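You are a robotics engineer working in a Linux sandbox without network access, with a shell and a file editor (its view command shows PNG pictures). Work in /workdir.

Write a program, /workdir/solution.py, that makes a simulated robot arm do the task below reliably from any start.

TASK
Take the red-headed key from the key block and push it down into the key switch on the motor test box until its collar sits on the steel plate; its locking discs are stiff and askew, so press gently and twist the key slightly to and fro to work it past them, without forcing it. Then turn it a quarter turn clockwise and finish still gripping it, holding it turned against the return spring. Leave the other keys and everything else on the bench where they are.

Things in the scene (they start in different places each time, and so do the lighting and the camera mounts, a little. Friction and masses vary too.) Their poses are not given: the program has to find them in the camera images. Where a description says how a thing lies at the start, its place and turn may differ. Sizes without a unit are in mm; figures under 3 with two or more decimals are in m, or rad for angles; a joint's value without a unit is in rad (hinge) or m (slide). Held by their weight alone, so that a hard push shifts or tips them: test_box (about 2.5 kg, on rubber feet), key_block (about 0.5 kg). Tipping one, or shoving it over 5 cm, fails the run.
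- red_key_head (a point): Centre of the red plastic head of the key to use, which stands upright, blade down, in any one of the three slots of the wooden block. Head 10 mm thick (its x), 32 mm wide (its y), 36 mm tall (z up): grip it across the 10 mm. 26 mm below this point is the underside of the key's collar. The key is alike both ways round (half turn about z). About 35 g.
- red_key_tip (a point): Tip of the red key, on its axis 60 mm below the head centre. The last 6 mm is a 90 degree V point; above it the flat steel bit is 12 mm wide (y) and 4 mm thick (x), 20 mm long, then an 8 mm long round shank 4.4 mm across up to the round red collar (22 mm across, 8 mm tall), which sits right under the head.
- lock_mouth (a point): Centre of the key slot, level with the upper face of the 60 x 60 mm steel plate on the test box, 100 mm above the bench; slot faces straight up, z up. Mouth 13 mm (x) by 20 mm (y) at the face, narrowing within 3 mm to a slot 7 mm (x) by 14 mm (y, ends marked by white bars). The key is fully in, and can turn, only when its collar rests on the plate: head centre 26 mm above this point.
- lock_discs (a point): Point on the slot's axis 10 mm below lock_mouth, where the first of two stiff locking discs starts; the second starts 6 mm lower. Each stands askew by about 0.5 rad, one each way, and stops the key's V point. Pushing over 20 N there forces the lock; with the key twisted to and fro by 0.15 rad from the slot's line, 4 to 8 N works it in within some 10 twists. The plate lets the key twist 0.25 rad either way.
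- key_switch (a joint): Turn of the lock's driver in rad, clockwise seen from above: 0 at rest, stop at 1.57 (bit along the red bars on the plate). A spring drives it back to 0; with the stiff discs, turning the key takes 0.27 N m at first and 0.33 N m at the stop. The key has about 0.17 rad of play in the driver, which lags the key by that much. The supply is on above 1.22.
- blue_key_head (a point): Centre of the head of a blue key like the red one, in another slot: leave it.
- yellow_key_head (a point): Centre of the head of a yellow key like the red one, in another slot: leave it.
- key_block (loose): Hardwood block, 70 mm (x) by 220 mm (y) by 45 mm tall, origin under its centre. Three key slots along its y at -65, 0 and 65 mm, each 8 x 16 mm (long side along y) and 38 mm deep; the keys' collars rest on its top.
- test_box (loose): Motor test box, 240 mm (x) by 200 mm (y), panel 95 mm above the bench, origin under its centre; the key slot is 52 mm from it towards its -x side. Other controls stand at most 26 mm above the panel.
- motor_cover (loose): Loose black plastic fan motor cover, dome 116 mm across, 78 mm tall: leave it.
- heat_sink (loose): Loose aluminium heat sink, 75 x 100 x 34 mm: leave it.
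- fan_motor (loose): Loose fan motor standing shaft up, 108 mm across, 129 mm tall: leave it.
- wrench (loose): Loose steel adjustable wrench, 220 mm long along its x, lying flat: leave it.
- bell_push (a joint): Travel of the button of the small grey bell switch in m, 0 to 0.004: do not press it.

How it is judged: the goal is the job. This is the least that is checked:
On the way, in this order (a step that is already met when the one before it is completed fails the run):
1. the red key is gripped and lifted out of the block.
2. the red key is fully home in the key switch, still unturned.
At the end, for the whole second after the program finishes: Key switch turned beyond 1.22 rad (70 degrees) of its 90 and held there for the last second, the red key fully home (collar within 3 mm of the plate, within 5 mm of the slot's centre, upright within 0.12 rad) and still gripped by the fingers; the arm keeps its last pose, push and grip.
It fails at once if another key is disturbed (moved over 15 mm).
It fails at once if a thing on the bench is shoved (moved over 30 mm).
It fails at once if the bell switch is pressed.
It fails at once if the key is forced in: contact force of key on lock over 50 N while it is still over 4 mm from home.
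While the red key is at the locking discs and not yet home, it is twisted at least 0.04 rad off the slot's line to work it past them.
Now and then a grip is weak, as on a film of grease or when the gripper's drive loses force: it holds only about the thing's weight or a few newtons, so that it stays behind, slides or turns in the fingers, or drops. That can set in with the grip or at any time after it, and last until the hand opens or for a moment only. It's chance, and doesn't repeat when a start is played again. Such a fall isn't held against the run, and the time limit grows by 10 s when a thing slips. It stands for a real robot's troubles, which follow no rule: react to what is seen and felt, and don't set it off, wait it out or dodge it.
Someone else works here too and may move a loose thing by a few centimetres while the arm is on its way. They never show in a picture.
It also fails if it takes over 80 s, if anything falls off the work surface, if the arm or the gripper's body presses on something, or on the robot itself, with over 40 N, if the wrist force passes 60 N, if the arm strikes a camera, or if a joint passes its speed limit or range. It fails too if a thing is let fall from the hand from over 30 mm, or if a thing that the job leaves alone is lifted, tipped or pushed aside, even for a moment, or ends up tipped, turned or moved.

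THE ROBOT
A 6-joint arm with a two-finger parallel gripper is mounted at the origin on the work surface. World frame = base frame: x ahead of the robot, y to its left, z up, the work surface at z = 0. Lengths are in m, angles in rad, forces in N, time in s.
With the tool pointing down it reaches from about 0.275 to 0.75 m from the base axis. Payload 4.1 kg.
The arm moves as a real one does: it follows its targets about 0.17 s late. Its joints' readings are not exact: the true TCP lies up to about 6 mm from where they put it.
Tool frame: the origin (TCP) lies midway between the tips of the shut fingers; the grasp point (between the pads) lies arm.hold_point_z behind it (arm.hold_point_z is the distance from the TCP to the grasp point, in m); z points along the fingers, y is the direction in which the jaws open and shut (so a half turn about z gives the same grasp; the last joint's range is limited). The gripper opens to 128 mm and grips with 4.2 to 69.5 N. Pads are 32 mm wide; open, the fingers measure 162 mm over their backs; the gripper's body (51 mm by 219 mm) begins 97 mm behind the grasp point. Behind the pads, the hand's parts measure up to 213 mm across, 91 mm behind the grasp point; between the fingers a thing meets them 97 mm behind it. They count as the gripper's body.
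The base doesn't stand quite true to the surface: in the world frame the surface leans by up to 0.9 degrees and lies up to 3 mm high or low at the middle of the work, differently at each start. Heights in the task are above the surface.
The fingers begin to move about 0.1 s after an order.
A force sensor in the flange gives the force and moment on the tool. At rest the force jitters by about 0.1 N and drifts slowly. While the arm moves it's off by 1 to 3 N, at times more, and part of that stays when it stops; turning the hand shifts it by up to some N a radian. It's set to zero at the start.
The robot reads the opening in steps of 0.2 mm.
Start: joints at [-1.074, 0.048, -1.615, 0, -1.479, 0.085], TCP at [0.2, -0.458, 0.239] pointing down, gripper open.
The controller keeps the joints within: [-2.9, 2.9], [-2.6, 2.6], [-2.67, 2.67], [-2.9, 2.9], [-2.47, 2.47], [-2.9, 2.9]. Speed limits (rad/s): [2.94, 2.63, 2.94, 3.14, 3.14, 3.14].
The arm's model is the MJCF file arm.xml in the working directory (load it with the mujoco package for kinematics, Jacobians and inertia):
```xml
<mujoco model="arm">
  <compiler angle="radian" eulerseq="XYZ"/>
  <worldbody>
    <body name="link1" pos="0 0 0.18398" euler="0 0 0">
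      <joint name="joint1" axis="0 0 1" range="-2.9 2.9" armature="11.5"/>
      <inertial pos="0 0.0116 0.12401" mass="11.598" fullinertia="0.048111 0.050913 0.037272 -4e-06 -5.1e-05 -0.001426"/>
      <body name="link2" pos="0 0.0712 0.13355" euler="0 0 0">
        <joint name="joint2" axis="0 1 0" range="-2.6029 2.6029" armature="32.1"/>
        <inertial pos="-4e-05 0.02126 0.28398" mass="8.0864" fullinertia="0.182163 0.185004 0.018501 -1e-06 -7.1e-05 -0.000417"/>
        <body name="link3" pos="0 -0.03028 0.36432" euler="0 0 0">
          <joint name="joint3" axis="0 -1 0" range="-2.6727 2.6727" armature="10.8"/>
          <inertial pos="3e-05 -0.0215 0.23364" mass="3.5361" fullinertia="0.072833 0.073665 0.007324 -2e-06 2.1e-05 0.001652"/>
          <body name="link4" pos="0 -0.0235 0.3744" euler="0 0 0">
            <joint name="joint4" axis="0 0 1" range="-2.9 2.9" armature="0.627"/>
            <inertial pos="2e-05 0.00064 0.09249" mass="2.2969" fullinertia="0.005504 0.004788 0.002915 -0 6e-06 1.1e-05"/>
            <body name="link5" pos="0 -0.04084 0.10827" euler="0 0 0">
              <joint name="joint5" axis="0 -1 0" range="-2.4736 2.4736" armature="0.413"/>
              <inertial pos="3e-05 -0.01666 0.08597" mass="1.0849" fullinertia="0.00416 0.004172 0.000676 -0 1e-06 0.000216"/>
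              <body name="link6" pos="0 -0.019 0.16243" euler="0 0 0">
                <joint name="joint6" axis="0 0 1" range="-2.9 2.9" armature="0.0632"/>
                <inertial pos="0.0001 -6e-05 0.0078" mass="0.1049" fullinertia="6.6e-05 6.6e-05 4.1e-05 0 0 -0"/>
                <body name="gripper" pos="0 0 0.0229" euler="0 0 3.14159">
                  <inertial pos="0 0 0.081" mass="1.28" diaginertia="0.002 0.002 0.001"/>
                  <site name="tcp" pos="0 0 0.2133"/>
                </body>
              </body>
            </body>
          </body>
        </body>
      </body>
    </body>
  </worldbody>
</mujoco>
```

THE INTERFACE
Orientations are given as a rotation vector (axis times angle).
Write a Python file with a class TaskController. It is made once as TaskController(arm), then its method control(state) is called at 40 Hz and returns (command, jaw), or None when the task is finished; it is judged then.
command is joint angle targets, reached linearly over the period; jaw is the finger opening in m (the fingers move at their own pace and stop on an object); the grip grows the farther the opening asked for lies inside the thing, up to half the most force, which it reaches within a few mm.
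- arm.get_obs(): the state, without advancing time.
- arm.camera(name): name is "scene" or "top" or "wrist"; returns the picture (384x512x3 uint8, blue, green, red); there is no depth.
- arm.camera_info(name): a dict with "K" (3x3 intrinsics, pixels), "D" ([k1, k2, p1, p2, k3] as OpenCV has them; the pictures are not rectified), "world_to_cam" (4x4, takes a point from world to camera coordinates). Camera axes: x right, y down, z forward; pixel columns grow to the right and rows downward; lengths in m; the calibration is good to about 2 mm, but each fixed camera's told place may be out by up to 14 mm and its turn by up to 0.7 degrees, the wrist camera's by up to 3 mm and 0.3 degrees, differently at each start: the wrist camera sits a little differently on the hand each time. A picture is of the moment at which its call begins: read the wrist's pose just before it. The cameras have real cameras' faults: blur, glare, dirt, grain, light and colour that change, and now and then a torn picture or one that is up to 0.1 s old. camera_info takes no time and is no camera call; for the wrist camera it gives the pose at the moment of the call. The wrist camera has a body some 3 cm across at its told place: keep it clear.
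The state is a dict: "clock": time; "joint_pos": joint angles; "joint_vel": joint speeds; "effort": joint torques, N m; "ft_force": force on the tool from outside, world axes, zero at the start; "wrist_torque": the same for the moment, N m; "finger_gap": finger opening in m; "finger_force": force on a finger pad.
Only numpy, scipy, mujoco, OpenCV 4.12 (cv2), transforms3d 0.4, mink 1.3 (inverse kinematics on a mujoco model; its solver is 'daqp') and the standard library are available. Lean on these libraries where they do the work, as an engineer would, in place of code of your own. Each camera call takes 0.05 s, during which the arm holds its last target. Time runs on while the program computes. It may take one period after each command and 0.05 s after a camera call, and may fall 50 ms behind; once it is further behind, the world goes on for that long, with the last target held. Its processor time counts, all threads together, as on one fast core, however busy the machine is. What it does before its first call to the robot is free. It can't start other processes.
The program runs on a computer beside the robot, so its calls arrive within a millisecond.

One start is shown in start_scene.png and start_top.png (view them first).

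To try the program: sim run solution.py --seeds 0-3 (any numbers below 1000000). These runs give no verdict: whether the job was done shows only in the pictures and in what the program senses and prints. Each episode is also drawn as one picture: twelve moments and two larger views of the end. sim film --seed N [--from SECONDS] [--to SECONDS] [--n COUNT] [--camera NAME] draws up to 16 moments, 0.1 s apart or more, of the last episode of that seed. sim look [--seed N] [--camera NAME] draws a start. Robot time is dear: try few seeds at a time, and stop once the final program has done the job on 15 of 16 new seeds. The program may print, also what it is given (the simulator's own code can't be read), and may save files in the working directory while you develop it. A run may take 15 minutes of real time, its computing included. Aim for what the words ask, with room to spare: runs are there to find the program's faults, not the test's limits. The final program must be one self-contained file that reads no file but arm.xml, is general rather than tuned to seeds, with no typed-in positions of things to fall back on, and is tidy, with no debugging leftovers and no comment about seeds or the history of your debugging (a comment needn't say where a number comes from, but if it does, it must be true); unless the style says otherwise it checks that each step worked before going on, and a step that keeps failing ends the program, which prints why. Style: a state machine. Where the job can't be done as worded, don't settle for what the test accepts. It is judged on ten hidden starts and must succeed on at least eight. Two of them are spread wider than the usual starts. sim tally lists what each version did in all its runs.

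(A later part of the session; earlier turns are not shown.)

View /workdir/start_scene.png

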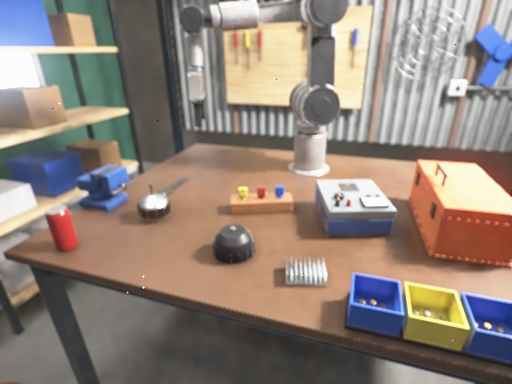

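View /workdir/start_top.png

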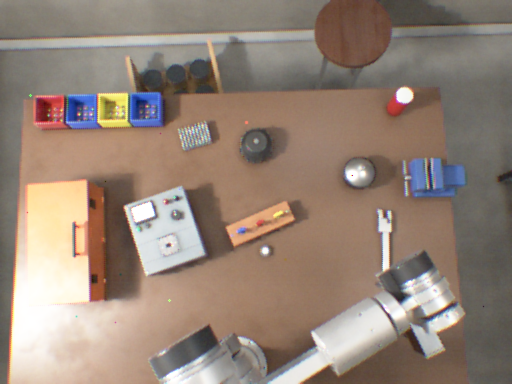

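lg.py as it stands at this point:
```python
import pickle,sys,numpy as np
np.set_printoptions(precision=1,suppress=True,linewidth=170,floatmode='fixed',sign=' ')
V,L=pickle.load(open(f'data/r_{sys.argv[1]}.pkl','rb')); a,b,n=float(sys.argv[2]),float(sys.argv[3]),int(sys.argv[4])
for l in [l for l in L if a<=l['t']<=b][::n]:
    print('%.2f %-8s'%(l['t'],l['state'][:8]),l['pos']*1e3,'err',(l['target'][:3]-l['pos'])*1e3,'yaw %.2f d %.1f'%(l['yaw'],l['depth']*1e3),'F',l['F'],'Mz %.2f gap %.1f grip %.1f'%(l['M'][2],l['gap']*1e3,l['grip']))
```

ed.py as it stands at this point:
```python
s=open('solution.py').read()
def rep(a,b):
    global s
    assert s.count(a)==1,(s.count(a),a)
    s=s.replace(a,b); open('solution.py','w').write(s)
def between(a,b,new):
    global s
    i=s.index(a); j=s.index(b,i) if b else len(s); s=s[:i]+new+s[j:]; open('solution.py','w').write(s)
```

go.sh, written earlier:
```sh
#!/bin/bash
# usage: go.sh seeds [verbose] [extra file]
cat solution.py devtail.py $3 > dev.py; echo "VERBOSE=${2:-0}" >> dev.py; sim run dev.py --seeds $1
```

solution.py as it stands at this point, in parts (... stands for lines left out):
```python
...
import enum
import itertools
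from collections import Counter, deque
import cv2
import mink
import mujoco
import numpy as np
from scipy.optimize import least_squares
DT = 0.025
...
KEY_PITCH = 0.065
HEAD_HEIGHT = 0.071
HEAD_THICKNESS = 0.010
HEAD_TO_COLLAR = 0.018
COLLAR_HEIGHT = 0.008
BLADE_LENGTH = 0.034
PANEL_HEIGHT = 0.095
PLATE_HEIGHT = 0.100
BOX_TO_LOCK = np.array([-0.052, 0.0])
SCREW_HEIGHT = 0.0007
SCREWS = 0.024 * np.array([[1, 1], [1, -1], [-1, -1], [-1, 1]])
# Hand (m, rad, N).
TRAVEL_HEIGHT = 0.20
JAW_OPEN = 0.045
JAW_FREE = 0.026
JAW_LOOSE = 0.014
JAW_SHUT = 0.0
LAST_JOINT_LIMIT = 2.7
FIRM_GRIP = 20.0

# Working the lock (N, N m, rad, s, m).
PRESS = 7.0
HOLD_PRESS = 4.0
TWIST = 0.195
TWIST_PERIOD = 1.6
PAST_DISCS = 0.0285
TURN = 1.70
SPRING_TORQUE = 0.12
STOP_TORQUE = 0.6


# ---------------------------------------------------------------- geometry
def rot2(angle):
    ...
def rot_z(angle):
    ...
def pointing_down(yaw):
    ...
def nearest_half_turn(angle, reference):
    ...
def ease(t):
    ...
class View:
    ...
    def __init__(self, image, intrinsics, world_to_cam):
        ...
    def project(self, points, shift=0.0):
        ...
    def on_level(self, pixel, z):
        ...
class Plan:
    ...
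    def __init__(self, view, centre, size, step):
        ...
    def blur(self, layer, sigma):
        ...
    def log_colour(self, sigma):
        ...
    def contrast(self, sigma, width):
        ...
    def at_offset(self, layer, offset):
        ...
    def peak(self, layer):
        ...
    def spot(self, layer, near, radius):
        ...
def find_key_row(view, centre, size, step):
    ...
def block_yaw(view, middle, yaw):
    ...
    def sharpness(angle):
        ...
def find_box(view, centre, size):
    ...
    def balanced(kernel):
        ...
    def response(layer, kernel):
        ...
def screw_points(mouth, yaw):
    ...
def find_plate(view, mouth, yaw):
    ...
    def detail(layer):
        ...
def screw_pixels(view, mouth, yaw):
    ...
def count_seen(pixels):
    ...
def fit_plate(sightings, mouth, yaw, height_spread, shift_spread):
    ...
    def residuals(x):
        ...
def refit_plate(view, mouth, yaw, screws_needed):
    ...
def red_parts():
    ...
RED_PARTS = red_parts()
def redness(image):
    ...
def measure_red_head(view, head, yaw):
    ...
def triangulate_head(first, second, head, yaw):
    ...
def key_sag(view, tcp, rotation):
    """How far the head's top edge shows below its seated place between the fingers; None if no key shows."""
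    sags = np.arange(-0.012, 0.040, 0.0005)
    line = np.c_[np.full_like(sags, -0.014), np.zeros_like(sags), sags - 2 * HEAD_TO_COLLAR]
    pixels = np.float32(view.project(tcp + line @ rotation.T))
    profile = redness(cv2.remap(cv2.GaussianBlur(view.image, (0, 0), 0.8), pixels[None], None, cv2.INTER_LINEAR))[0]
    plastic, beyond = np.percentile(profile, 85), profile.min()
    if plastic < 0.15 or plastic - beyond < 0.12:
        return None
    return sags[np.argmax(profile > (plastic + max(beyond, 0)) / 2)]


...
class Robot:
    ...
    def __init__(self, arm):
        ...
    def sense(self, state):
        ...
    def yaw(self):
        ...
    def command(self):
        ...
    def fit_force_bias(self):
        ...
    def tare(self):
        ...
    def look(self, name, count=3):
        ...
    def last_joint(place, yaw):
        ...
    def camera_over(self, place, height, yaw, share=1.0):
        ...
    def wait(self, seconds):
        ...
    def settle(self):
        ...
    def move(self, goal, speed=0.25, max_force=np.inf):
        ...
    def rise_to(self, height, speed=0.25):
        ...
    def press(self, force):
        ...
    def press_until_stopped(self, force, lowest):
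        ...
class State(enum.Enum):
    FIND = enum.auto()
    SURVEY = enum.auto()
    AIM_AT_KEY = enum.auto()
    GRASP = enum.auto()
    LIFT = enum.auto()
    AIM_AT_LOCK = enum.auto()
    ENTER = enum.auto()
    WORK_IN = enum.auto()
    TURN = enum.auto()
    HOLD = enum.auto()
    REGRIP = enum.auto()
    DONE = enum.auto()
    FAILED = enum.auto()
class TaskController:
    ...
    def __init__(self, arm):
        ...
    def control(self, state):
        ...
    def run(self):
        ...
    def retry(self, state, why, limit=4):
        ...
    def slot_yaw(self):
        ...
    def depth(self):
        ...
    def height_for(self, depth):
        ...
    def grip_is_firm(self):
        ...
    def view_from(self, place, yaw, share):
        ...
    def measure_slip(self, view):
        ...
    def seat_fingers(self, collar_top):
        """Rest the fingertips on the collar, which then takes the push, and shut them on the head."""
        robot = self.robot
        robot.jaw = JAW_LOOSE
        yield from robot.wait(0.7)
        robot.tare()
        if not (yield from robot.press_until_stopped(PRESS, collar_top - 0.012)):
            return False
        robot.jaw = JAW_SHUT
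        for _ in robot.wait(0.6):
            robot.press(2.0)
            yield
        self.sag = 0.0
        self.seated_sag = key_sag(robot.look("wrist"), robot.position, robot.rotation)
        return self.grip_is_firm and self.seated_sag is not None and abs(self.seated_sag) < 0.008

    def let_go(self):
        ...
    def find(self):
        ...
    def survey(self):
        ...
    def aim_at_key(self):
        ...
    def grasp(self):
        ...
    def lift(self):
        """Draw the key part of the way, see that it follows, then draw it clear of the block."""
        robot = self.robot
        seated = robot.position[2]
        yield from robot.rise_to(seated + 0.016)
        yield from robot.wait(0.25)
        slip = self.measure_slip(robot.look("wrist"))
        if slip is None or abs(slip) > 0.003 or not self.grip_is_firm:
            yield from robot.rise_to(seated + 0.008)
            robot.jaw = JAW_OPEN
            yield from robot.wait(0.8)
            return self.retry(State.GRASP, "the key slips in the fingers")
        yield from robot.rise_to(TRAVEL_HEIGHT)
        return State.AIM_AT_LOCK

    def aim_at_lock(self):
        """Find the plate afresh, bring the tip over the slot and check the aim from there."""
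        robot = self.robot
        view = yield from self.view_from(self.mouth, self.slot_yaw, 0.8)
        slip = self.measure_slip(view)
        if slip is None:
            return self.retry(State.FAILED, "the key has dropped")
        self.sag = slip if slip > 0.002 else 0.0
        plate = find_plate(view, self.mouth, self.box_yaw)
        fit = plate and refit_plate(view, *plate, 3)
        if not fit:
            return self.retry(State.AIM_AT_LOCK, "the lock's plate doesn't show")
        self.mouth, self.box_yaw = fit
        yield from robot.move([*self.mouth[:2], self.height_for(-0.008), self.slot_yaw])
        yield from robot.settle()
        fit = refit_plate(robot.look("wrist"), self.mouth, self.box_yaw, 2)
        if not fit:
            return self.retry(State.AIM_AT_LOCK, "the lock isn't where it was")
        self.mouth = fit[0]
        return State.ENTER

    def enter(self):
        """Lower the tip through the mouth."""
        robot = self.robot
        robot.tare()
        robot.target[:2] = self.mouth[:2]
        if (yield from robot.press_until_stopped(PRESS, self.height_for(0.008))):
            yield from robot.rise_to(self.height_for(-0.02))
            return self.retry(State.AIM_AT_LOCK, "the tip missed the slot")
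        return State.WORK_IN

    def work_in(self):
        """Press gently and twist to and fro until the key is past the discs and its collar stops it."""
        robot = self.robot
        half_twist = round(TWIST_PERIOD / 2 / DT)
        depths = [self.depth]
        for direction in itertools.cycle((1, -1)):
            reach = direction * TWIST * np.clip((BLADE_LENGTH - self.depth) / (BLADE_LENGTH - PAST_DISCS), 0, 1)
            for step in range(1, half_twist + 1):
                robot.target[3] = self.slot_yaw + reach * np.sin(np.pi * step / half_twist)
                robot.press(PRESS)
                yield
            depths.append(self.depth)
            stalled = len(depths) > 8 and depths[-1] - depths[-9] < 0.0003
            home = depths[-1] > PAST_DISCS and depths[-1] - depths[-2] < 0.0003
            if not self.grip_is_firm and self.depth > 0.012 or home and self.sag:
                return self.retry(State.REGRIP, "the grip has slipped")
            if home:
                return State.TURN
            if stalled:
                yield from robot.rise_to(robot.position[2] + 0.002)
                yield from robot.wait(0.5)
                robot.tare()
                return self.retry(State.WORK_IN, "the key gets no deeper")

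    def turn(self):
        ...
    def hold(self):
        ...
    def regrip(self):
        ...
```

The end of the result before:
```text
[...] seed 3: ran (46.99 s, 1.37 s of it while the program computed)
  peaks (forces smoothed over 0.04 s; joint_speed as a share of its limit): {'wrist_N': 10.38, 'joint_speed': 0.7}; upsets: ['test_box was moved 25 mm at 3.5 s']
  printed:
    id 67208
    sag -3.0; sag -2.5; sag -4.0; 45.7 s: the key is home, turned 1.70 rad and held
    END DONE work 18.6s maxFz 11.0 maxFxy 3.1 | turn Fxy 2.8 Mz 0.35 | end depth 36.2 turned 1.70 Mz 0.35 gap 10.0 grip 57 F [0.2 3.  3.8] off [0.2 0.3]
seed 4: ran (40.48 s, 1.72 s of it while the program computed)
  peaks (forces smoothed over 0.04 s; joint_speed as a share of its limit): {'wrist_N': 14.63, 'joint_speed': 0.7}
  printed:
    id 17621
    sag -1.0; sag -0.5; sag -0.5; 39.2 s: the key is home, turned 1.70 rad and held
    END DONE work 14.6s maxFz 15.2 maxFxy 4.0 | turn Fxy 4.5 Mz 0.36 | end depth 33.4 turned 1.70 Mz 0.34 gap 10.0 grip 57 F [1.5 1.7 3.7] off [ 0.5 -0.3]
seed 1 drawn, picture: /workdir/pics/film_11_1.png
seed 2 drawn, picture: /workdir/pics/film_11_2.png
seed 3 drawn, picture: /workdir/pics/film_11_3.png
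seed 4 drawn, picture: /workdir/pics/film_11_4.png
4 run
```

```bash
cd /workdir; cat > pl.py <<'E'
import pickle,sys,numpy as np,cv2
rows=[]
for i in sys.argv[1:]:
    V,L=pickle.load(open(f'data/r_{i}.pkl','rb'))
    k=[j for j,l in enumerate(L) if l['state']=='WORK_IN'][0]; L=L[k:]
    im=np.full((330,1800,3),255,np.uint8); t=np.array([l['t'] for l in L]); x=(t-t[0])*60
    for f in (0,4,8,12): cv2.line(im,(0,300-f*18),(1800,300-f*18),(220,220,220))
    def pl(y,c): cv2.polylines(im,[np.int32(np.c_[x,y])],False,c,1,cv2.LINE_AA)
    pl([300-l['F'][2]*18 for l in L],(0,0,255)); pl([(l['depth']-.01)*12000 for l in L],(0,0,0)); pl([40-(l['yaw']-L[0]['yaw'])*150 for l in L],(255,0,0)); pl([40-l['M'][2]*400 for l in L],(0,160,0)); pl([300-np.hypot(*l['F'][:2])*18 for l in L],(200,160,0))
    rows.append(im)
cv2.imwrite('m.png',np.vstack(rows))
E
python3 pl.py 14872 57885 67208 17621;  python3 lg.py 14872 38 41.3 4
```

View /workdir/m.png

```text
38.00 WORK_IN  [ 558.9  340.0  115.7] err [ 0.1 -0.2 -0.0] yaw 1.40 d 22.9 F [ 1.7  1.4  6.7] Mz -0.01 gap 10.0 grip 53.5
38.10 WORK_IN  [ 558.8  340.0  115.7] err [ 0.1 -0.1 -0.1] yaw 1.46 d 22.9 F [ 0.7  1.2  6.7] Mz -0.03 gap 10.0 grip 53.6
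38.20 WORK_IN  [ 558.8  339.9  115.6] err [ 0.2 -0.1  0.2] yaw 1.53 d 22.9 F [-0.7  0.8  8.3] Mz -0.06 gap 10.0 grip 53.7
38.30 WORK_IN  [ 558.7  339.9  115.7] err [ 0.2 -0.0  0.3] yaw 1.60 d 22.9 F [-0.5  0.6  9.6] Mz -0.06 gap 10.0 grip 53.7
38.40 WORK_IN  [ 558.7  339.9  115.7] err [ 0.3 -0.0  0.6] yaw 1.66 d 22.8 F [-1.1  0.7 11.3] Mz -0.05 gap 10.0 grip 53.7
38.50 WORK_IN  [ 558.6  339.9  115.8] err [ 0.3 -0.0  0.6] yaw 1.69 d 22.7 F [-1.4  1.5 10.5] Mz -0.04 gap 10.0 grip 53.7
38.60 WORK_IN  [ 558.6  339.9  115.9] err [ 0.3 -0.0  0.5] yaw 1.70 d 22.6 F [-1.2  1.7  9.9] Mz -0.04 gap 10.0 grip 53.7
38.70 WORK_IN  [ 558.7  339.9  116.0] err [ 0.3  0.0  0.4] yaw 1.69 d 22.6 F [-1.1  1.7  9.6] Mz -0.03 gap 10.0 grip 53.7
38.80 WORK_IN  [ 558.6  339.8  116.0] err [ 0.3  0.1  0.5] yaw 1.64 d 22.6 F [-0.5  1.2  9.8] Mz -0.03 gap 10.0 grip 53.7
38.90 WORK_IN  [ 558.6  339.8  116.0] err [ 0.3  0.1  0.3] yaw 1.58 d 22.5 F [-0.5  0.2  8.4] Mz -0.02 gap 10.0 grip 53.7
39.00 WORK_IN  [ 558.6  339.8  116.0] err [ 0.3  0.1  0.1] yaw 1.51 d 22.5 F [-0.3  0.6  7.3] Mz -0.03 gap 10.0 grip 53.6
39.10 WORK_IN  [ 558.7  339.8  116.0] err [ 0.2  0.1 -0.2] yaw 1.44 d 22.6 F [ 2.1  0.9  5.5] Mz 0.00 gap 10.0 grip 53.4
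39.20 WORK_IN  [ 558.9  339.9  115.9] err [ 0.1 -0.0 -0.3] yaw 1.39 d 22.6 F [ 2.4  0.3  4.7] Mz 0.02 gap 10.0 grip 53.4
39.30 WORK_IN  [ 558.9  340.0  115.8] err [ 0.2 -0.1 -0.3] yaw 1.35 d 22.7 F [ 2.2  0.3  5.3] Mz 0.03 gap 10.0 grip 53.5
39.40 WORK_IN  [ 559.0  340.0  115.7] err [ 0.1 -0.1 -0.1] yaw 1.34 d 22.8 F [ 2.3  0.6  6.3] Mz 0.03 gap 10.0 grip 53.5
39.50 WORK_IN  [ 559.0  340.0  115.7] err [ 0.2 -0.1 -0.1] yaw 1.36 d 22.9 F [ 1.8  1.0  6.5] Mz 0.02 gap 10.0 grip 53.5
39.60 WORK_IN  [ 558.9  340.0  115.6] err [ 0.3 -0.1 -0.0] yaw 1.40 d 23.0 F [ 1.5  1.0  7.0] Mz -0.02 gap 10.0 grip 53.5
39.70 WORK_IN  [ 558.9  340.0  115.5] err [ 0.3 -0.1  0.1] yaw 1.46 d 23.0 F [ 0.6  1.3  7.7] Mz -0.03 gap 10.0 grip 53.6
39.80 WORK_IN  [ 558.9  340.0  115.5] err [ 0.3 -0.1  0.3] yaw 1.53 d 23.0 F [-1.2  1.1  9.5] Mz -0.06 gap 10.0 grip 53.7
39.90 WORK_IN  [ 558.8  340.0  115.5] err [ 0.3 -0.0  0.5] yaw 1.60 d 23.0 F [-2.0  0.8 10.2] Mz -0.06 gap 10.0 grip 53.7
40.00 WORK_IN  [ 558.8  339.9  115.7] err [ 0.3 -0.0  0.5] yaw 1.66 d 22.8 F [-1.7  0.8 10.1] Mz -0.04 gap 10.0 grip 53.8
40.10 WORK_IN  [ 558.8  340.0  115.8] err [ 0.3 -0.0  0.6] yaw 1.69 d 22.7 F [-2.1  1.1 10.7] Mz -0.05 gap 10.0 grip 53.7
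40.20 WORK_IN  [ 558.8  339.9  115.9] err [ 0.2  0.0  0.6] yaw 1.70 d 22.6 F [-1.9  1.8 10.8] Mz -0.04 gap 10.0 grip 53.7
40.30 WORK_IN  [ 558.8  340.0  115.9] err [ 0.2  0.0  0.5] yaw 1.69 d 22.7 F [-1.3  1.7 10.3] Mz -0.03 gap 10.0 grip 53.7
40.40 WORK_IN  [ 558.7  339.9  115.9] err [ 0.3  0.1  0.5] yaw 1.64 d 22.7 F [-1.2  1.1 10.5] Mz -0.02 gap 10.0 grip 53.7
40.50 WORK_IN  [ 558.7  339.9  115.8] err [ 0.3  0.1  0.5] yaw 1.58 d 22.7 F [-0.9  0.7  9.5] Mz -0.03 gap 10.0 grip 53.7
40.60 WORK_IN  [ 558.7  339.9  115.9] err [ 0.3  0.1  0.2] yaw 1.51 d 22.7 F [-0.3  0.3  7.5] Mz -0.02 gap 10.0 grip 53.6
40.70 WORK_IN  [ 558.8  339.9  115.8] err [ 0.3  0.1 -0.1] yaw 1.44 d 22.7 F [ 1.4  0.2  5.7] Mz -0.02 gap 10.0 grip 53.5
40.80 WORK_IN  [ 558.9  340.0  115.9] err [ 0.1  0.0 -0.3] yaw 1.39 d 22.7 F [ 2.0  0.4  4.8] Mz 0.01 gap 10.0 grip 53.5
40.90 WORK_IN  [ 559.0  340.0  115.8] err [ 0.1 -0.0 -0.3] yaw 1.35 d 22.8 F [ 1.6  0.4  4.8] Mz 0.03 gap 10.0 grip 53.5
41.00 WORK_IN  [ 559.0  340.0  115.7] err [ 0.1 -0.0 -0.2] yaw 1.34 d 22.8 F [ 1.6  0.0  6.2] Mz 0.03 gap 10.0 grip 53.5
41.10 WORK_IN  [ 559.0  340.1  115.7] err [ 0.1 -0.1 -0.1] yaw 1.36 d 22.9 F [ 1.2  0.5  6.8] Mz 0.02 gap 10.0 grip 53.5
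41.20 WORK_IN  [ 559.0  340.1  115.6] err [ 0.1 -0.0 -0.1] yaw 1.40 d 22.9 F [ 1.1  0.7  6.0] Mz -0.01 gap 10.0 grip 53.5
41.30 WORK_IN  [ 558.9  340.1  115.6] err [ 0.2 -0.0 -0.1] yaw 1.46 d 23.0 F [ 0.2  1.1  6.8] Mz -0.03 gap 10.0 grip 53.6
```

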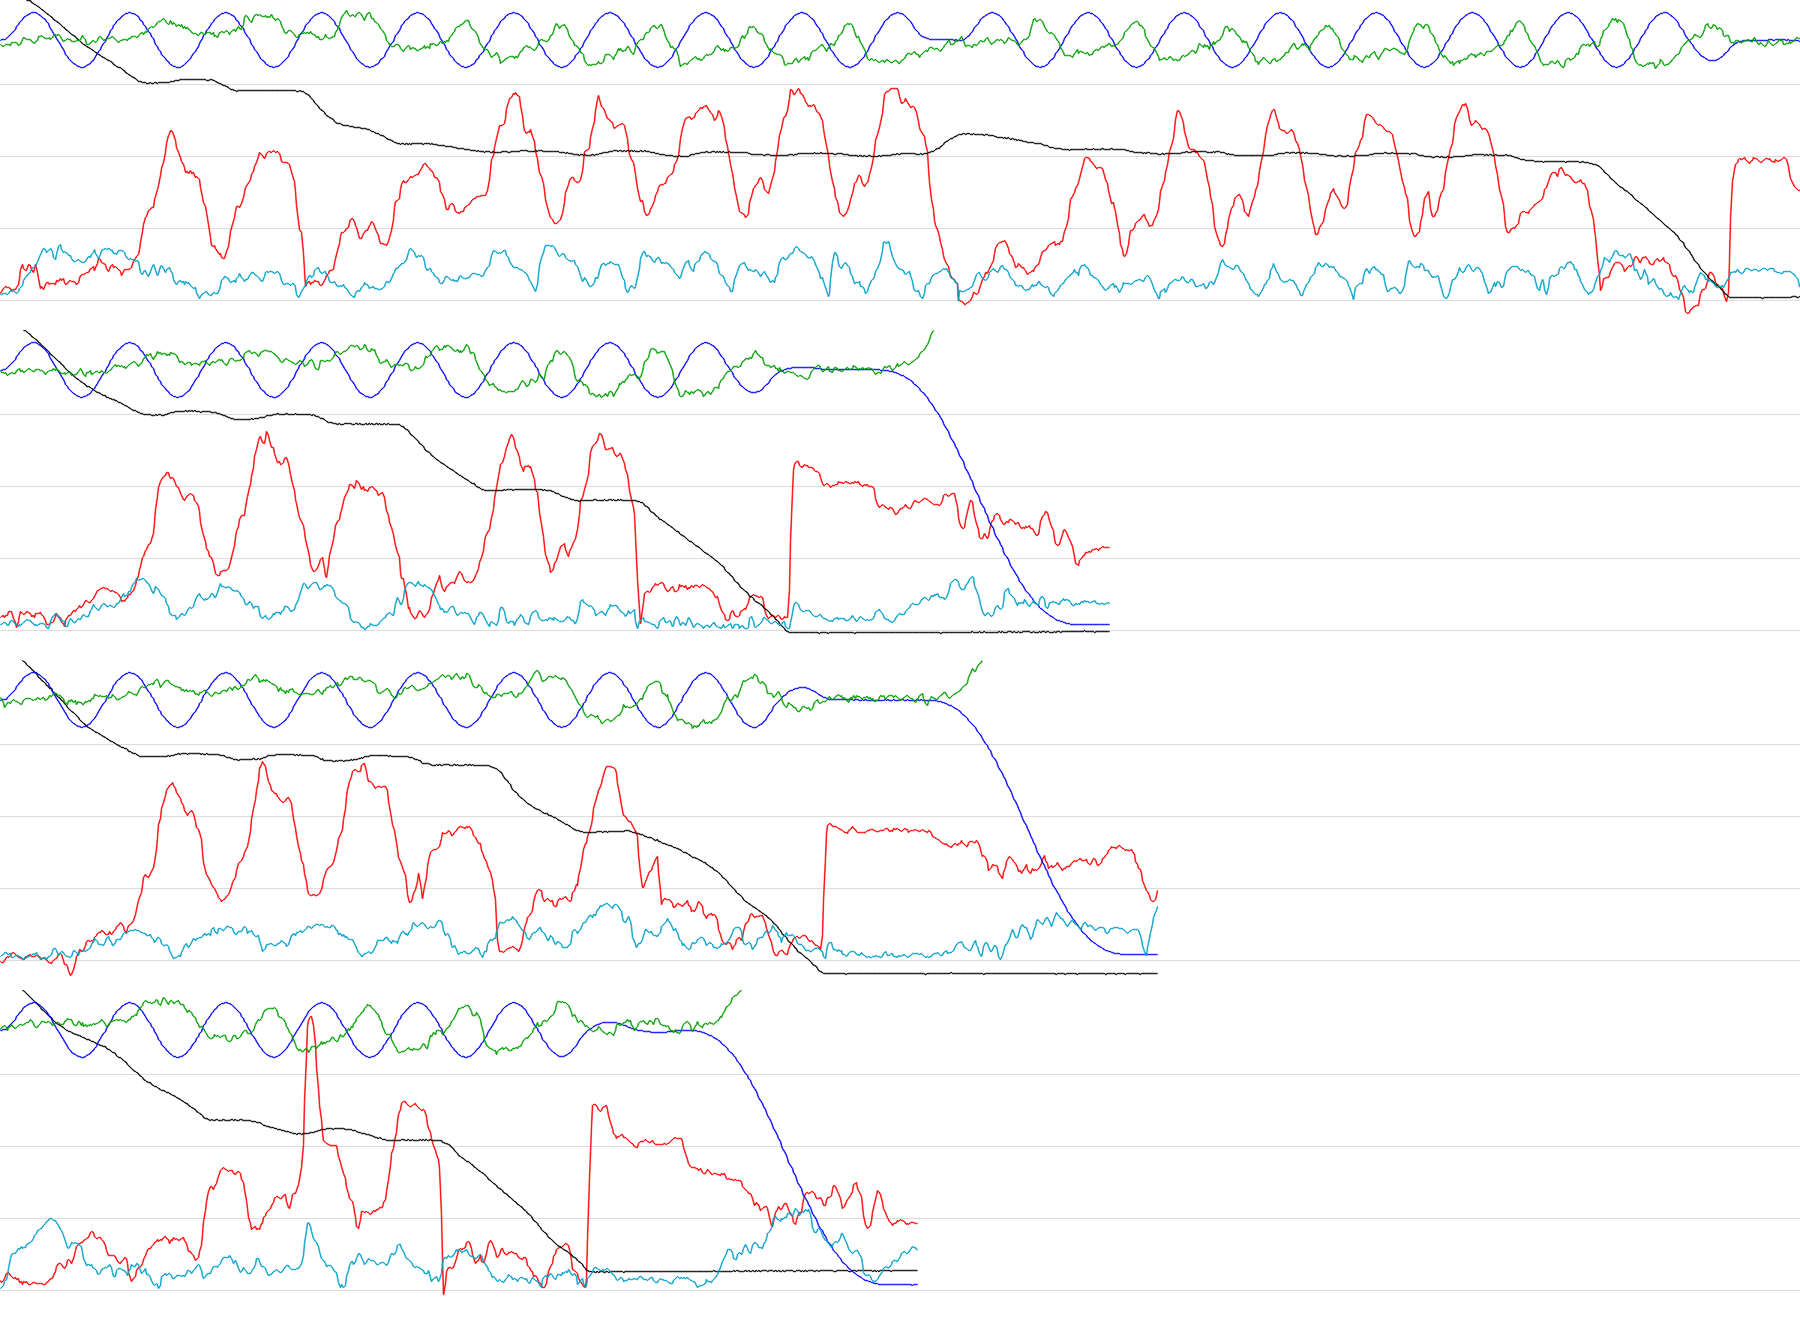

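```bash
cd /workdir; cat > t_sag.py <<'E'
from solution import *
import pickle,sys
np.set_printoptions(precision=2,suppress=True,linewidth=200)
rows=[]
for i in sys.argv[1:]:
    V,L=pickle.load(open(f'data/r_{i}.pkl','rb')); row=[]
    for v in V:
        if v['gap']>.012: continue
        view=View(np.float32(v['img']),v['K'],np.c_[v['R'],v['tt']])
        sags=np.arange(-.012,.012,.002); line=np.c_[sags*0-.014,sags*0,sags-.036]; px=np.float32(view.project(v['pos']+line@v['rot'].T))
        print(i,v['state'][:6],key_sag(view,v['pos'],v['rot']),redness(cv2.remap(view.image,px[None],None,1))[0])
        im=cv2.resize(v['img'][200:275,255:295],None,fx=5,fy=5,interpolation=cv2.INTER_CUBIC)
        for p in px[::3]: cv2.circle(im,tuple(np.int32((p-[255,200]+.5)*5).tolist()),1,(0,255,0))
        row.append(im)
    rows.append(np.hstack((row+[row[0]*0]*4)[:4]))
if len(rows)%2: rows.append(rows[0]*0)
cv2.imwrite('m.png',np.vstack([np.hstack(rows[k:k+2]) for k in range(0,len(rows),2)]))
E
python3 t_sag.py 14872 57885 67208 17621
```

View /workdir/m.png

```text
14872 GRASP -0.002499999999999992 [-0.03 -0.02  0.01  0.05  0.12  0.23  0.31  0.35  0.34  0.35  0.34  0.36]
14872 LIFT -0.0019999999999999914 [-0.03 -0.03 -0.04 -0.01  0.04  0.19  0.29  0.34  0.34  0.32  0.3   0.32]
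14872 AIM_AT -0.001499999999999991 [-0.04 -0.02 -0.03 -0.02  0.02  0.12  0.23  0.26  0.25  0.26  0.25  0.27]
14872 AIM_AT -0.0009999999999999905 [-0.1  -0.1  -0.09 -0.07 -0.02  0.09  0.2   0.23  0.24  0.23  0.21  0.2 ]
57885 GRASP -0.002499999999999992 [-0.    0.    0.01  0.01  0.05  0.1   0.17  0.21  0.2   0.18  0.15  0.12]
57885 LIFT 1.0408340855860843e-17 [-0.11 -0.09 -0.08 -0.07 -0.05  0.01  0.12  0.18  0.19  0.19  0.16  0.13]
57885 AIM_AT -0.0009999999999999905 [-0.01 -0.02 -0.03 -0.01  0.02  0.1   0.22  0.27  0.28  0.29  0.29  0.29]
57885 AIM_AT -0.00049999999999999 [-0.14 -0.14 -0.14 -0.13 -0.06  0.05  0.18  0.23  0.25  0.27  0.24  0.24]
57885 AIM_AT -0.0009999999999999905 [-0.01 -0.02 -0.02 -0.01  0.03  0.12  0.22  0.28  0.29  0.29  0.3   0.29]
57885 AIM_AT -0.0009999999999999905 [-0.15 -0.14 -0.14 -0.13 -0.05  0.08  0.19  0.25  0.25  0.24  0.24  0.23]
67208 GRASP -0.0029999999999999923 [0.08 0.09 0.09 0.13 0.22 0.38 0.44 0.45 0.45 0.43 0.43 0.42]
67208 LIFT -0.002499999999999992 [-0.88 -0.79 -0.54 -0.23  0.06  0.32  0.41  0.43  0.42  0.4   0.39  0.39]
67208 AIM_AT -0.003999999999999993 [0.06 0.07 0.08 0.14 0.31 0.46 0.53 0.54 0.54 0.55 0.55 0.55]
67208 AIM_AT -0.003999999999999993 [-0.03 -0.02  0.01  0.11  0.28  0.46  0.52  0.55  0.55  0.55  0.55  0.55]
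17621 GRASP -0.0009999999999999905 [-0.07 -0.07 -0.06 -0.03  0.05  0.19  0.35  0.45  0.5   0.51  0.51  0.51]
17621 LIFT -0.00049999999999999 [-0.07 -0.06 -0.06 -0.05  0.03  0.16  0.33  0.43  0.49  0.51  0.52  0.52]
17621 AIM_AT -0.00049999999999999 [-0.07 -0.07 -0.07 -0.06  0.    0.12  0.35  0.43  0.48  0.49  0.49  0.5 ]
17621 AIM_AT 0.0005000000000000109 [-0.16 -0.17 -0.16 -0.14 -0.09  0.03  0.24  0.41  0.48  0.5   0.5   0.5 ]
```

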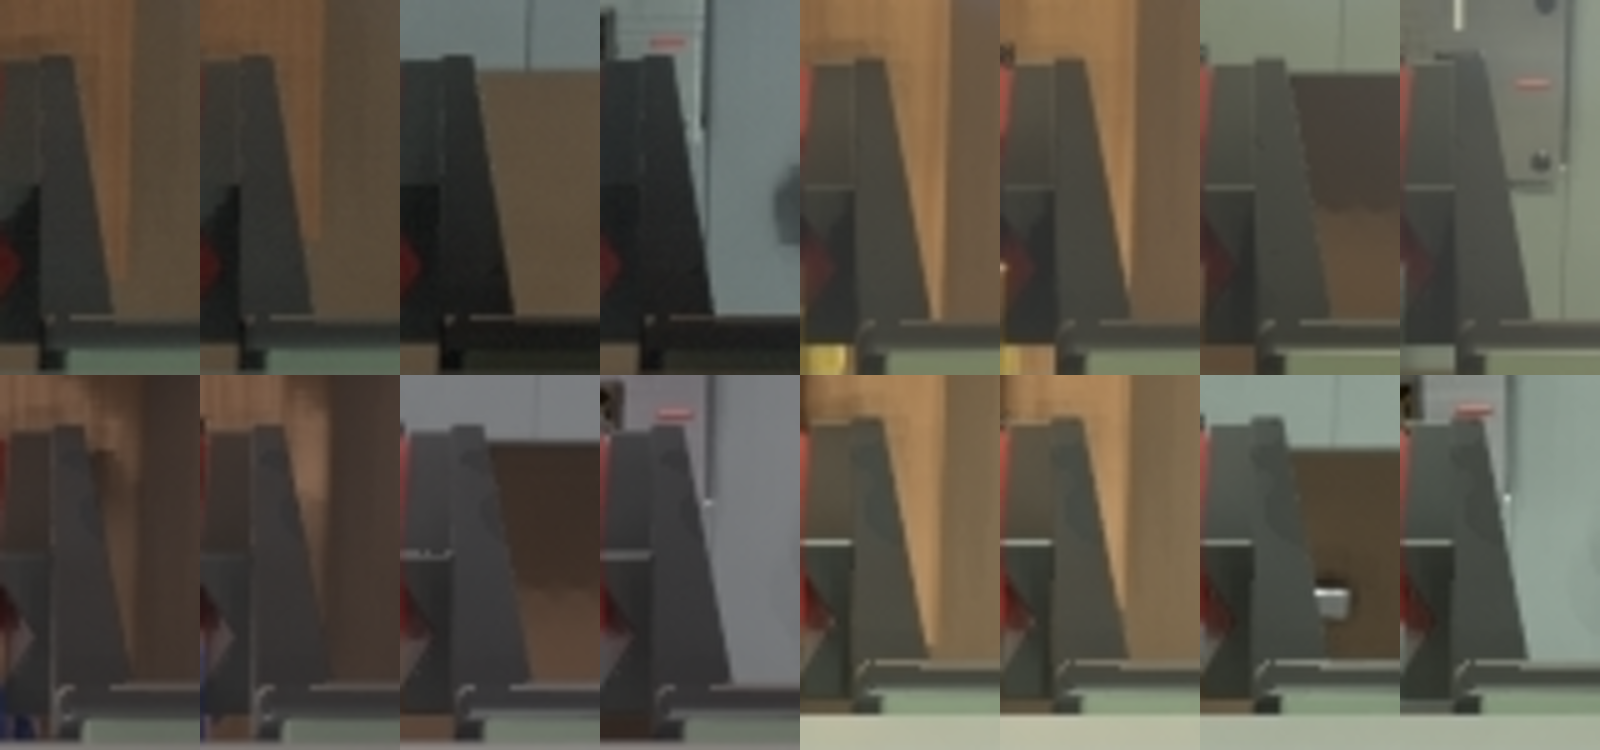

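```bash
cd /workdir; sed -i 's/255:295/233:273/; s/\[255,200\]/[233,200]/' t_sag.py; python3 - <<'E'
from ed import *
rep("if plastic < 0.15 or plastic - beyond < 0.12:","if plastic - max(beyond, 0) < 0.08:")
rep("np.full_like(sags, -0.014)","np.full_like(sags, -0.015)")
rep('''        self.seated_sag = key_sag(robot.look("wrist"), robot.position, robot.rotation)
        return self.grip_is_firm and self.seated_sag is not None and abs(self.seated_sag) < 0.008''','''        self.seated_sag = key_sag(robot.look("wrist"), robot.position, robot.rotation) or 0.0
        return self.grip_is_firm and abs(self.seated_sag) < 0.008''')
rep("abs(slip) > 0.003","slip > SLIP")
rep("slip if slip > 0.002","slip if slip > SLIP")
rep("FIRM_GRIP = 20.0\n","FIRM_GRIP = 20.0\nSLIP = 0.004\n")
rep("HOLD_PRESS = 4.0\n","MOST_PRESS = 10.0\nHOLD_PRESS = 4.0\n")
rep("        depths = [self.depth]\n","        depths, press = [self.depth], PRESS\n")
rep("                robot.press(PRESS)\n","                robot.press(press)\n")
rep("            stalled = len(depths) > 8 and depths[-1] - depths[-9] < 0.0003\n","""            press = PRESS if np.ptp(depths[-3:]) > 0.001 else min(press + 0.6, MOST_PRESS)
            stalled = len(depths) > 10 and depths[-1] - depths[-11] < 0.0002
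""")
rep('''                return self.retry(State.WORK_IN, "the key gets no deeper")''','''                again = State.REGRIP if self.failures[self.state] == 1 else State.WORK_IN
                return self.retry(again, "the key gets no deeper")''')
E
sed -i '/^_ks=/,$d' devtail.py; ./go.sh 5-12 0 | grep -v drawn
```

```text
seed 5: ran (42.05 s, 1.02 s of it while the program computed)
  peaks (forces smoothed over 0.04 s; joint_speed as a share of its limit): {'wrist_N': 11.64, 'joint_speed': 0.7}
  printed:
    id 78787
    40.8 s: the key is home, turned 1.70 rad and held
    END DONE work 15.3s maxFz 11.9 maxFxy 2.8 | turn Fxy 2.7 Mz 0.32 | end depth 34.6 turned 1.70 Mz 0.30 gap 10.0 grip 62 F [-0.4  1.2  5.3] off [-0.1  1.2]
seed 6: ran (45.38 s, 1.61 s of it while the program computed)
  peaks (forces smoothed over 0.04 s; joint_speed as a share of its limit): {'wrist_N': 11.96, 'joint_speed': 0.7}
  printed:
    id 64584
    44.1 s: the key is home, turned 1.70 rad and held
    END DONE work 16.2s maxFz 8.2 maxFxy 3.6 | turn Fxy 4.4 Mz 0.35 | end depth 37.8 turned 1.70 Mz 0.33 gap 10.0 grip 60 F [-0.3 -1.1  6.1] off [0.3 0.4]
seed 7: ran (42.73 s, 1.21 s of it while the program computed)
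  peaks (forces smoothed over 0.04 s; joint_speed as a share of its limit): {'wrist_N': 11.9, 'joint_speed': 0.69}
  printed:
    id 57246
    41.4 s: the key is home, turned 1.70 rad and held
    END DONE work 17.8s maxFz 12.6 maxFxy 3.5 | turn Fxy 4.8 Mz 0.35 | end depth 35.4 turned 1.70 Mz 0.34 gap 9.7 grip 65 F [0.2 2.4 4.3] off [0.2 0.2]
seed 8: ran (50.01 s, 1.06 s of it while the program computed)
  peaks (forces smoothed over 0.04 s; joint_speed as a share of its limit): {'wrist_N': 13.05, 'joint_speed': 0.69}; upsets: ['test_box was moved 16 mm at 20.1 s']
  printed:
    id 08782
    20.7 s, AIM_AT_LOCK: the lock isn't where it was; on to AIM_AT_LOCK
    48.7 s: the key is home, turned 1.70 rad and held
    END DONE work 21.0s maxFz 14.0 maxFxy 4.0 | turn Fxy 4.5 Mz 0.34 | end depth 35.2 turned 1.70 Mz 0.33 gap 10.0 grip 53 F [1.9 0.8 4.1] off [1.3 0.1]
seed 9: ran (45.81 s, 1.63 s of it while the program computed)
  peaks (forces smoothed over 0.04 s; joint_speed as a share of its limit): {'wrist_N': 11.47, 'joint_speed': 0.7}; upsets: ['test_box was moved 22 mm at 21.8 s']
  printed:
    id 47088
    22.7 s, AIM_AT_LOCK: the lock isn't where it was; on to AIM_AT_LOCK
    44.5 s: the key is home, turned 1.70 rad and held
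    END DONE work 14.5s maxFz 12.3 maxFxy 4.3 | turn Fxy 4.6 Mz 0.33 | end depth 36.0 turned 1.70 Mz 0.32 gap 10.0 grip 61 F [2.9 1.2 4.5] off [0.5 0.3]
seed 10: ran (39.56 s, 1.78 s of it while the program computed)
  peaks (forces smoothed over 0.04 s; joint_speed as a share of its limit): {'wrist_N': 10.6, 'joint_speed': 0.7}
  printed:
    id 95371
    38.3 s: the key is home, turned 1.70 rad and held
    END DONE work 13.2s maxFz 9.2 maxFxy 3.5 | turn Fxy 1.9 Mz 0.36 | end depth 33.2 turned 1.70 Mz 0.34 gap 10.0 grip 60 F [-1.1  1.2  8. ] off [-0.3  0.9]
seed 11: ran (45.22 s, 1.04 s of it while the program computed)
  peaks (forces smoothed over 0.04 s; joint_speed as a share of its limit): {'wrist_N': 11.19, 'joint_speed': 0.69}
  printed:
    id 26341
    43.9 s: the key is home, turned 1.70 rad and held
    END DONE work 17.9s maxFz 11.3 maxFxy 3.9 | turn Fxy 4.2 Mz 0.35 | end depth 32.8 turned 1.70 Mz 0.31 gap 9.7 grip 67 F [-2.5 -3.3  4.4] off [-0.7 -0.4]
seed 12: ran (47.83 s, 1.57 s of it while the program computed)
  peaks (forces smoothed over 0.04 s; joint_speed as a share of its limit): {'wrist_N': 12.25, 'joint_speed': 0.69}
  printed:
    id 96620
    46.5 s: the key is home, turned 1.70 rad and held
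    END DONE work 20.9s maxFz 13.3 maxFxy 4.1 | turn Fxy 5.1 Mz 0.32 | end depth 37.1 turned 1.70 Mz 0.30 gap 9.7 grip 67 F [2.8 0.5 4.4] off [ 1.5 -0.1]
8 run
```

```bash
cd /workdir; python3 - <<'E'
from ed import *
rep("self.height_for(0.008)","self.height_for(FIRST_DISC)")
rep("PAST_DISCS =","FIRST_DISC = 0.010\nPAST_DISCS =")
E
cat > xa.py <<'E'

class TaskController(TaskController):
    # key stays behind on the first lift; fingers give way in the first turn
    _weak=None; _done=()
    def control(s,st):
        if s._weak=='lift': st=dict(st,finger_gap=.010,finger_force=60.)
        out=super().control(st)
        if out is None: return None
        if s.state==State.LIFT and 'lift' not in s._done: s._weak='lift'; s._done+=('lift',)
        if s.state==State.TURN and 'turn' not in s._done and s.slot_yaw-s.robot.yaw>.9: s._weak='turn'; s._done+=('turn',)
        if out[1]>.011: s._weak=None
        return out[0],{'lift':.0115,'turn':.03,None:out[1]}[s._weak]
E
cat > xd.py <<'E'

class TaskController(TaskController):
    # key has slid 13 mm down and 2 mm sideways after the lift check
    def lift(s):
        r=s.robot; r.jaw=.013; yield from r.wait(.5); yield from r.move(np.r_[r.position+[0,0,.013]+.002*r.rotation[:,0],r.target[3]]); yield from r.wait(.4); r.jaw=0; yield from r.wait(.5)
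        yield from r.rise_to(TRAVEL_HEIGHT); return State.AIM_AT_LOCK
E
cat > xe.py <<'E'

class TaskController(TaskController):
    # key drops during the carry
    _t0=None
    def control(s,st):
        out=super().control(st)
        if out is None: return None
        r=s.robot
        if s._t0 is None and s.state==State.AIM_AT_LOCK:
            f=.1+.6*(int(s._id)%10)/9
            if np.linalg.norm((r.position-s.head)[:2])>f*np.linalg.norm((s.mouth-s.head)[:2]): s._t0=r.clock; print('drop at',r.clock,r.position)
        return out[0],(.0115 if s._t0 and r.clock<s._t0+.3 else out[1])
E
./go.sh 13 0 xa.py; ./go.sh 14 0 xd.py; ./go.sh 15-18 0 xe.py
```

```text
seed 13: ran (57.3 s, 1.35 s of it while the program computed)
  peaks (forces smoothed over 0.04 s; joint_speed as a share of its limit): {'wrist_N': 11.93, 'joint_speed': 0.69}; upsets: ['test_box was moved 32 mm at 3.5 s']
  printed:
    id 87629
    19.4 s, LIFT: the key slips in the fingers; on to GRASP
    47.6 s, HOLD: the key turns in the fingers; on to REGRIP
    56.0 s: the key is home, turned 1.70 rad and held
    END DONE work 17.4s maxFz 10.8 maxFxy 3.8 | turn Fxy 3.5 Mz 0.48 | end depth 35.4 turned 1.70 Mz 0.46 gap 10.0 grip 35 F [-1.2  0.7  3.5] off [0.1 1.2]
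seed 13 drawn, picture: /workdir/pics/film_20_13.png
1 run
seed 14: ran (50.12 s, 1.72 s of it while the program computed)
  peaks (forces smoothed over 0.04 s; joint_speed as a share of its limit): {'wrist_N': 11.46, 'joint_speed': 0.7}
  printed:
    id 11871
    28.7 s, ENTER: the tip missed the slot; on to AIM_AT_LOCK
    35.1 s, ENTER: the tip missed the slot; on to AIM_AT_LOCK
    41.8 s, ENTER: the tip missed the slot; on to AIM_AT_LOCK
    48.8 s, ENTER: the tip missed the slot; giving up
seed 14 drawn, picture: /workdir/pics/film_21_14.png
1 run
seed 15: ran (20.92 s, 1.44 s of it while the program computed)
  peaks (forces smoothed over 0.04 s; joint_speed as a share of its limit): {'wrist_N': 10.67, 'joint_speed': 0.7}
  printed:
    id 10930
    drop at 17.8417 [0.4657 0.2483 0.1994]
    19.5 s, AIM_AT_LOCK: the key has dropped; on to FAILED
seed 16: ran (20.59 s, 2.07 s of it while the program computed)
  peaks (forces smoothed over 0.04 s; joint_speed as a share of its limit): {'wrist_N': 10.42, 'joint_speed': 0.69}; upsets: ['test_box was moved 20 mm at 3.6 s']
  printed:
    id 67000
    drop at 17.8917 [0.5508 0.18   0.1982]
    19.1 s, AIM_AT_LOCK: the key has dropped; on to FAILED
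seed 17: ran (20.94 s, 1.27 s of it while the program computed)
  peaks (forces smoothed over 0.04 s; joint_speed as a share of its limit): {'wrist_N': 9.12, 'joint_speed': 0.69}
  printed:
    id 97353
    drop at 17.9167 [0.484  0.0997 0.2001]
    19.5 s, AIM_AT_LOCK: the key has dropped; on to FAILED
seed 18: ran (27.24 s, 2.12 s of it while the program computed)
  peaks (forces smoothed over 0.04 s; joint_speed as a share of its limit): {'wrist_N': 10.57, 'joint_speed': 0.7}; upsets: ['test_box was moved 35 mm at 6.9 s']
  printed:
    id 26524
    7.7 s, SURVEY: the two views of the plate disagree; on to SURVEY
    drop at 24.3167 [0.5759 0.0012 0.2004]
    25.8 s, AIM_AT_LOCK: the key has dropped; on to FAILED
seed 15 drawn, picture: /workdir/pics/film_25_15.png
seed 16 drawn, picture: /workdir/pics/film_25_16.png
seed 17 drawn, picture: /workdir/pics/film_25_17.png
seed 18 drawn, picture: /workdir/pics/film_25_18.png
4 run
```

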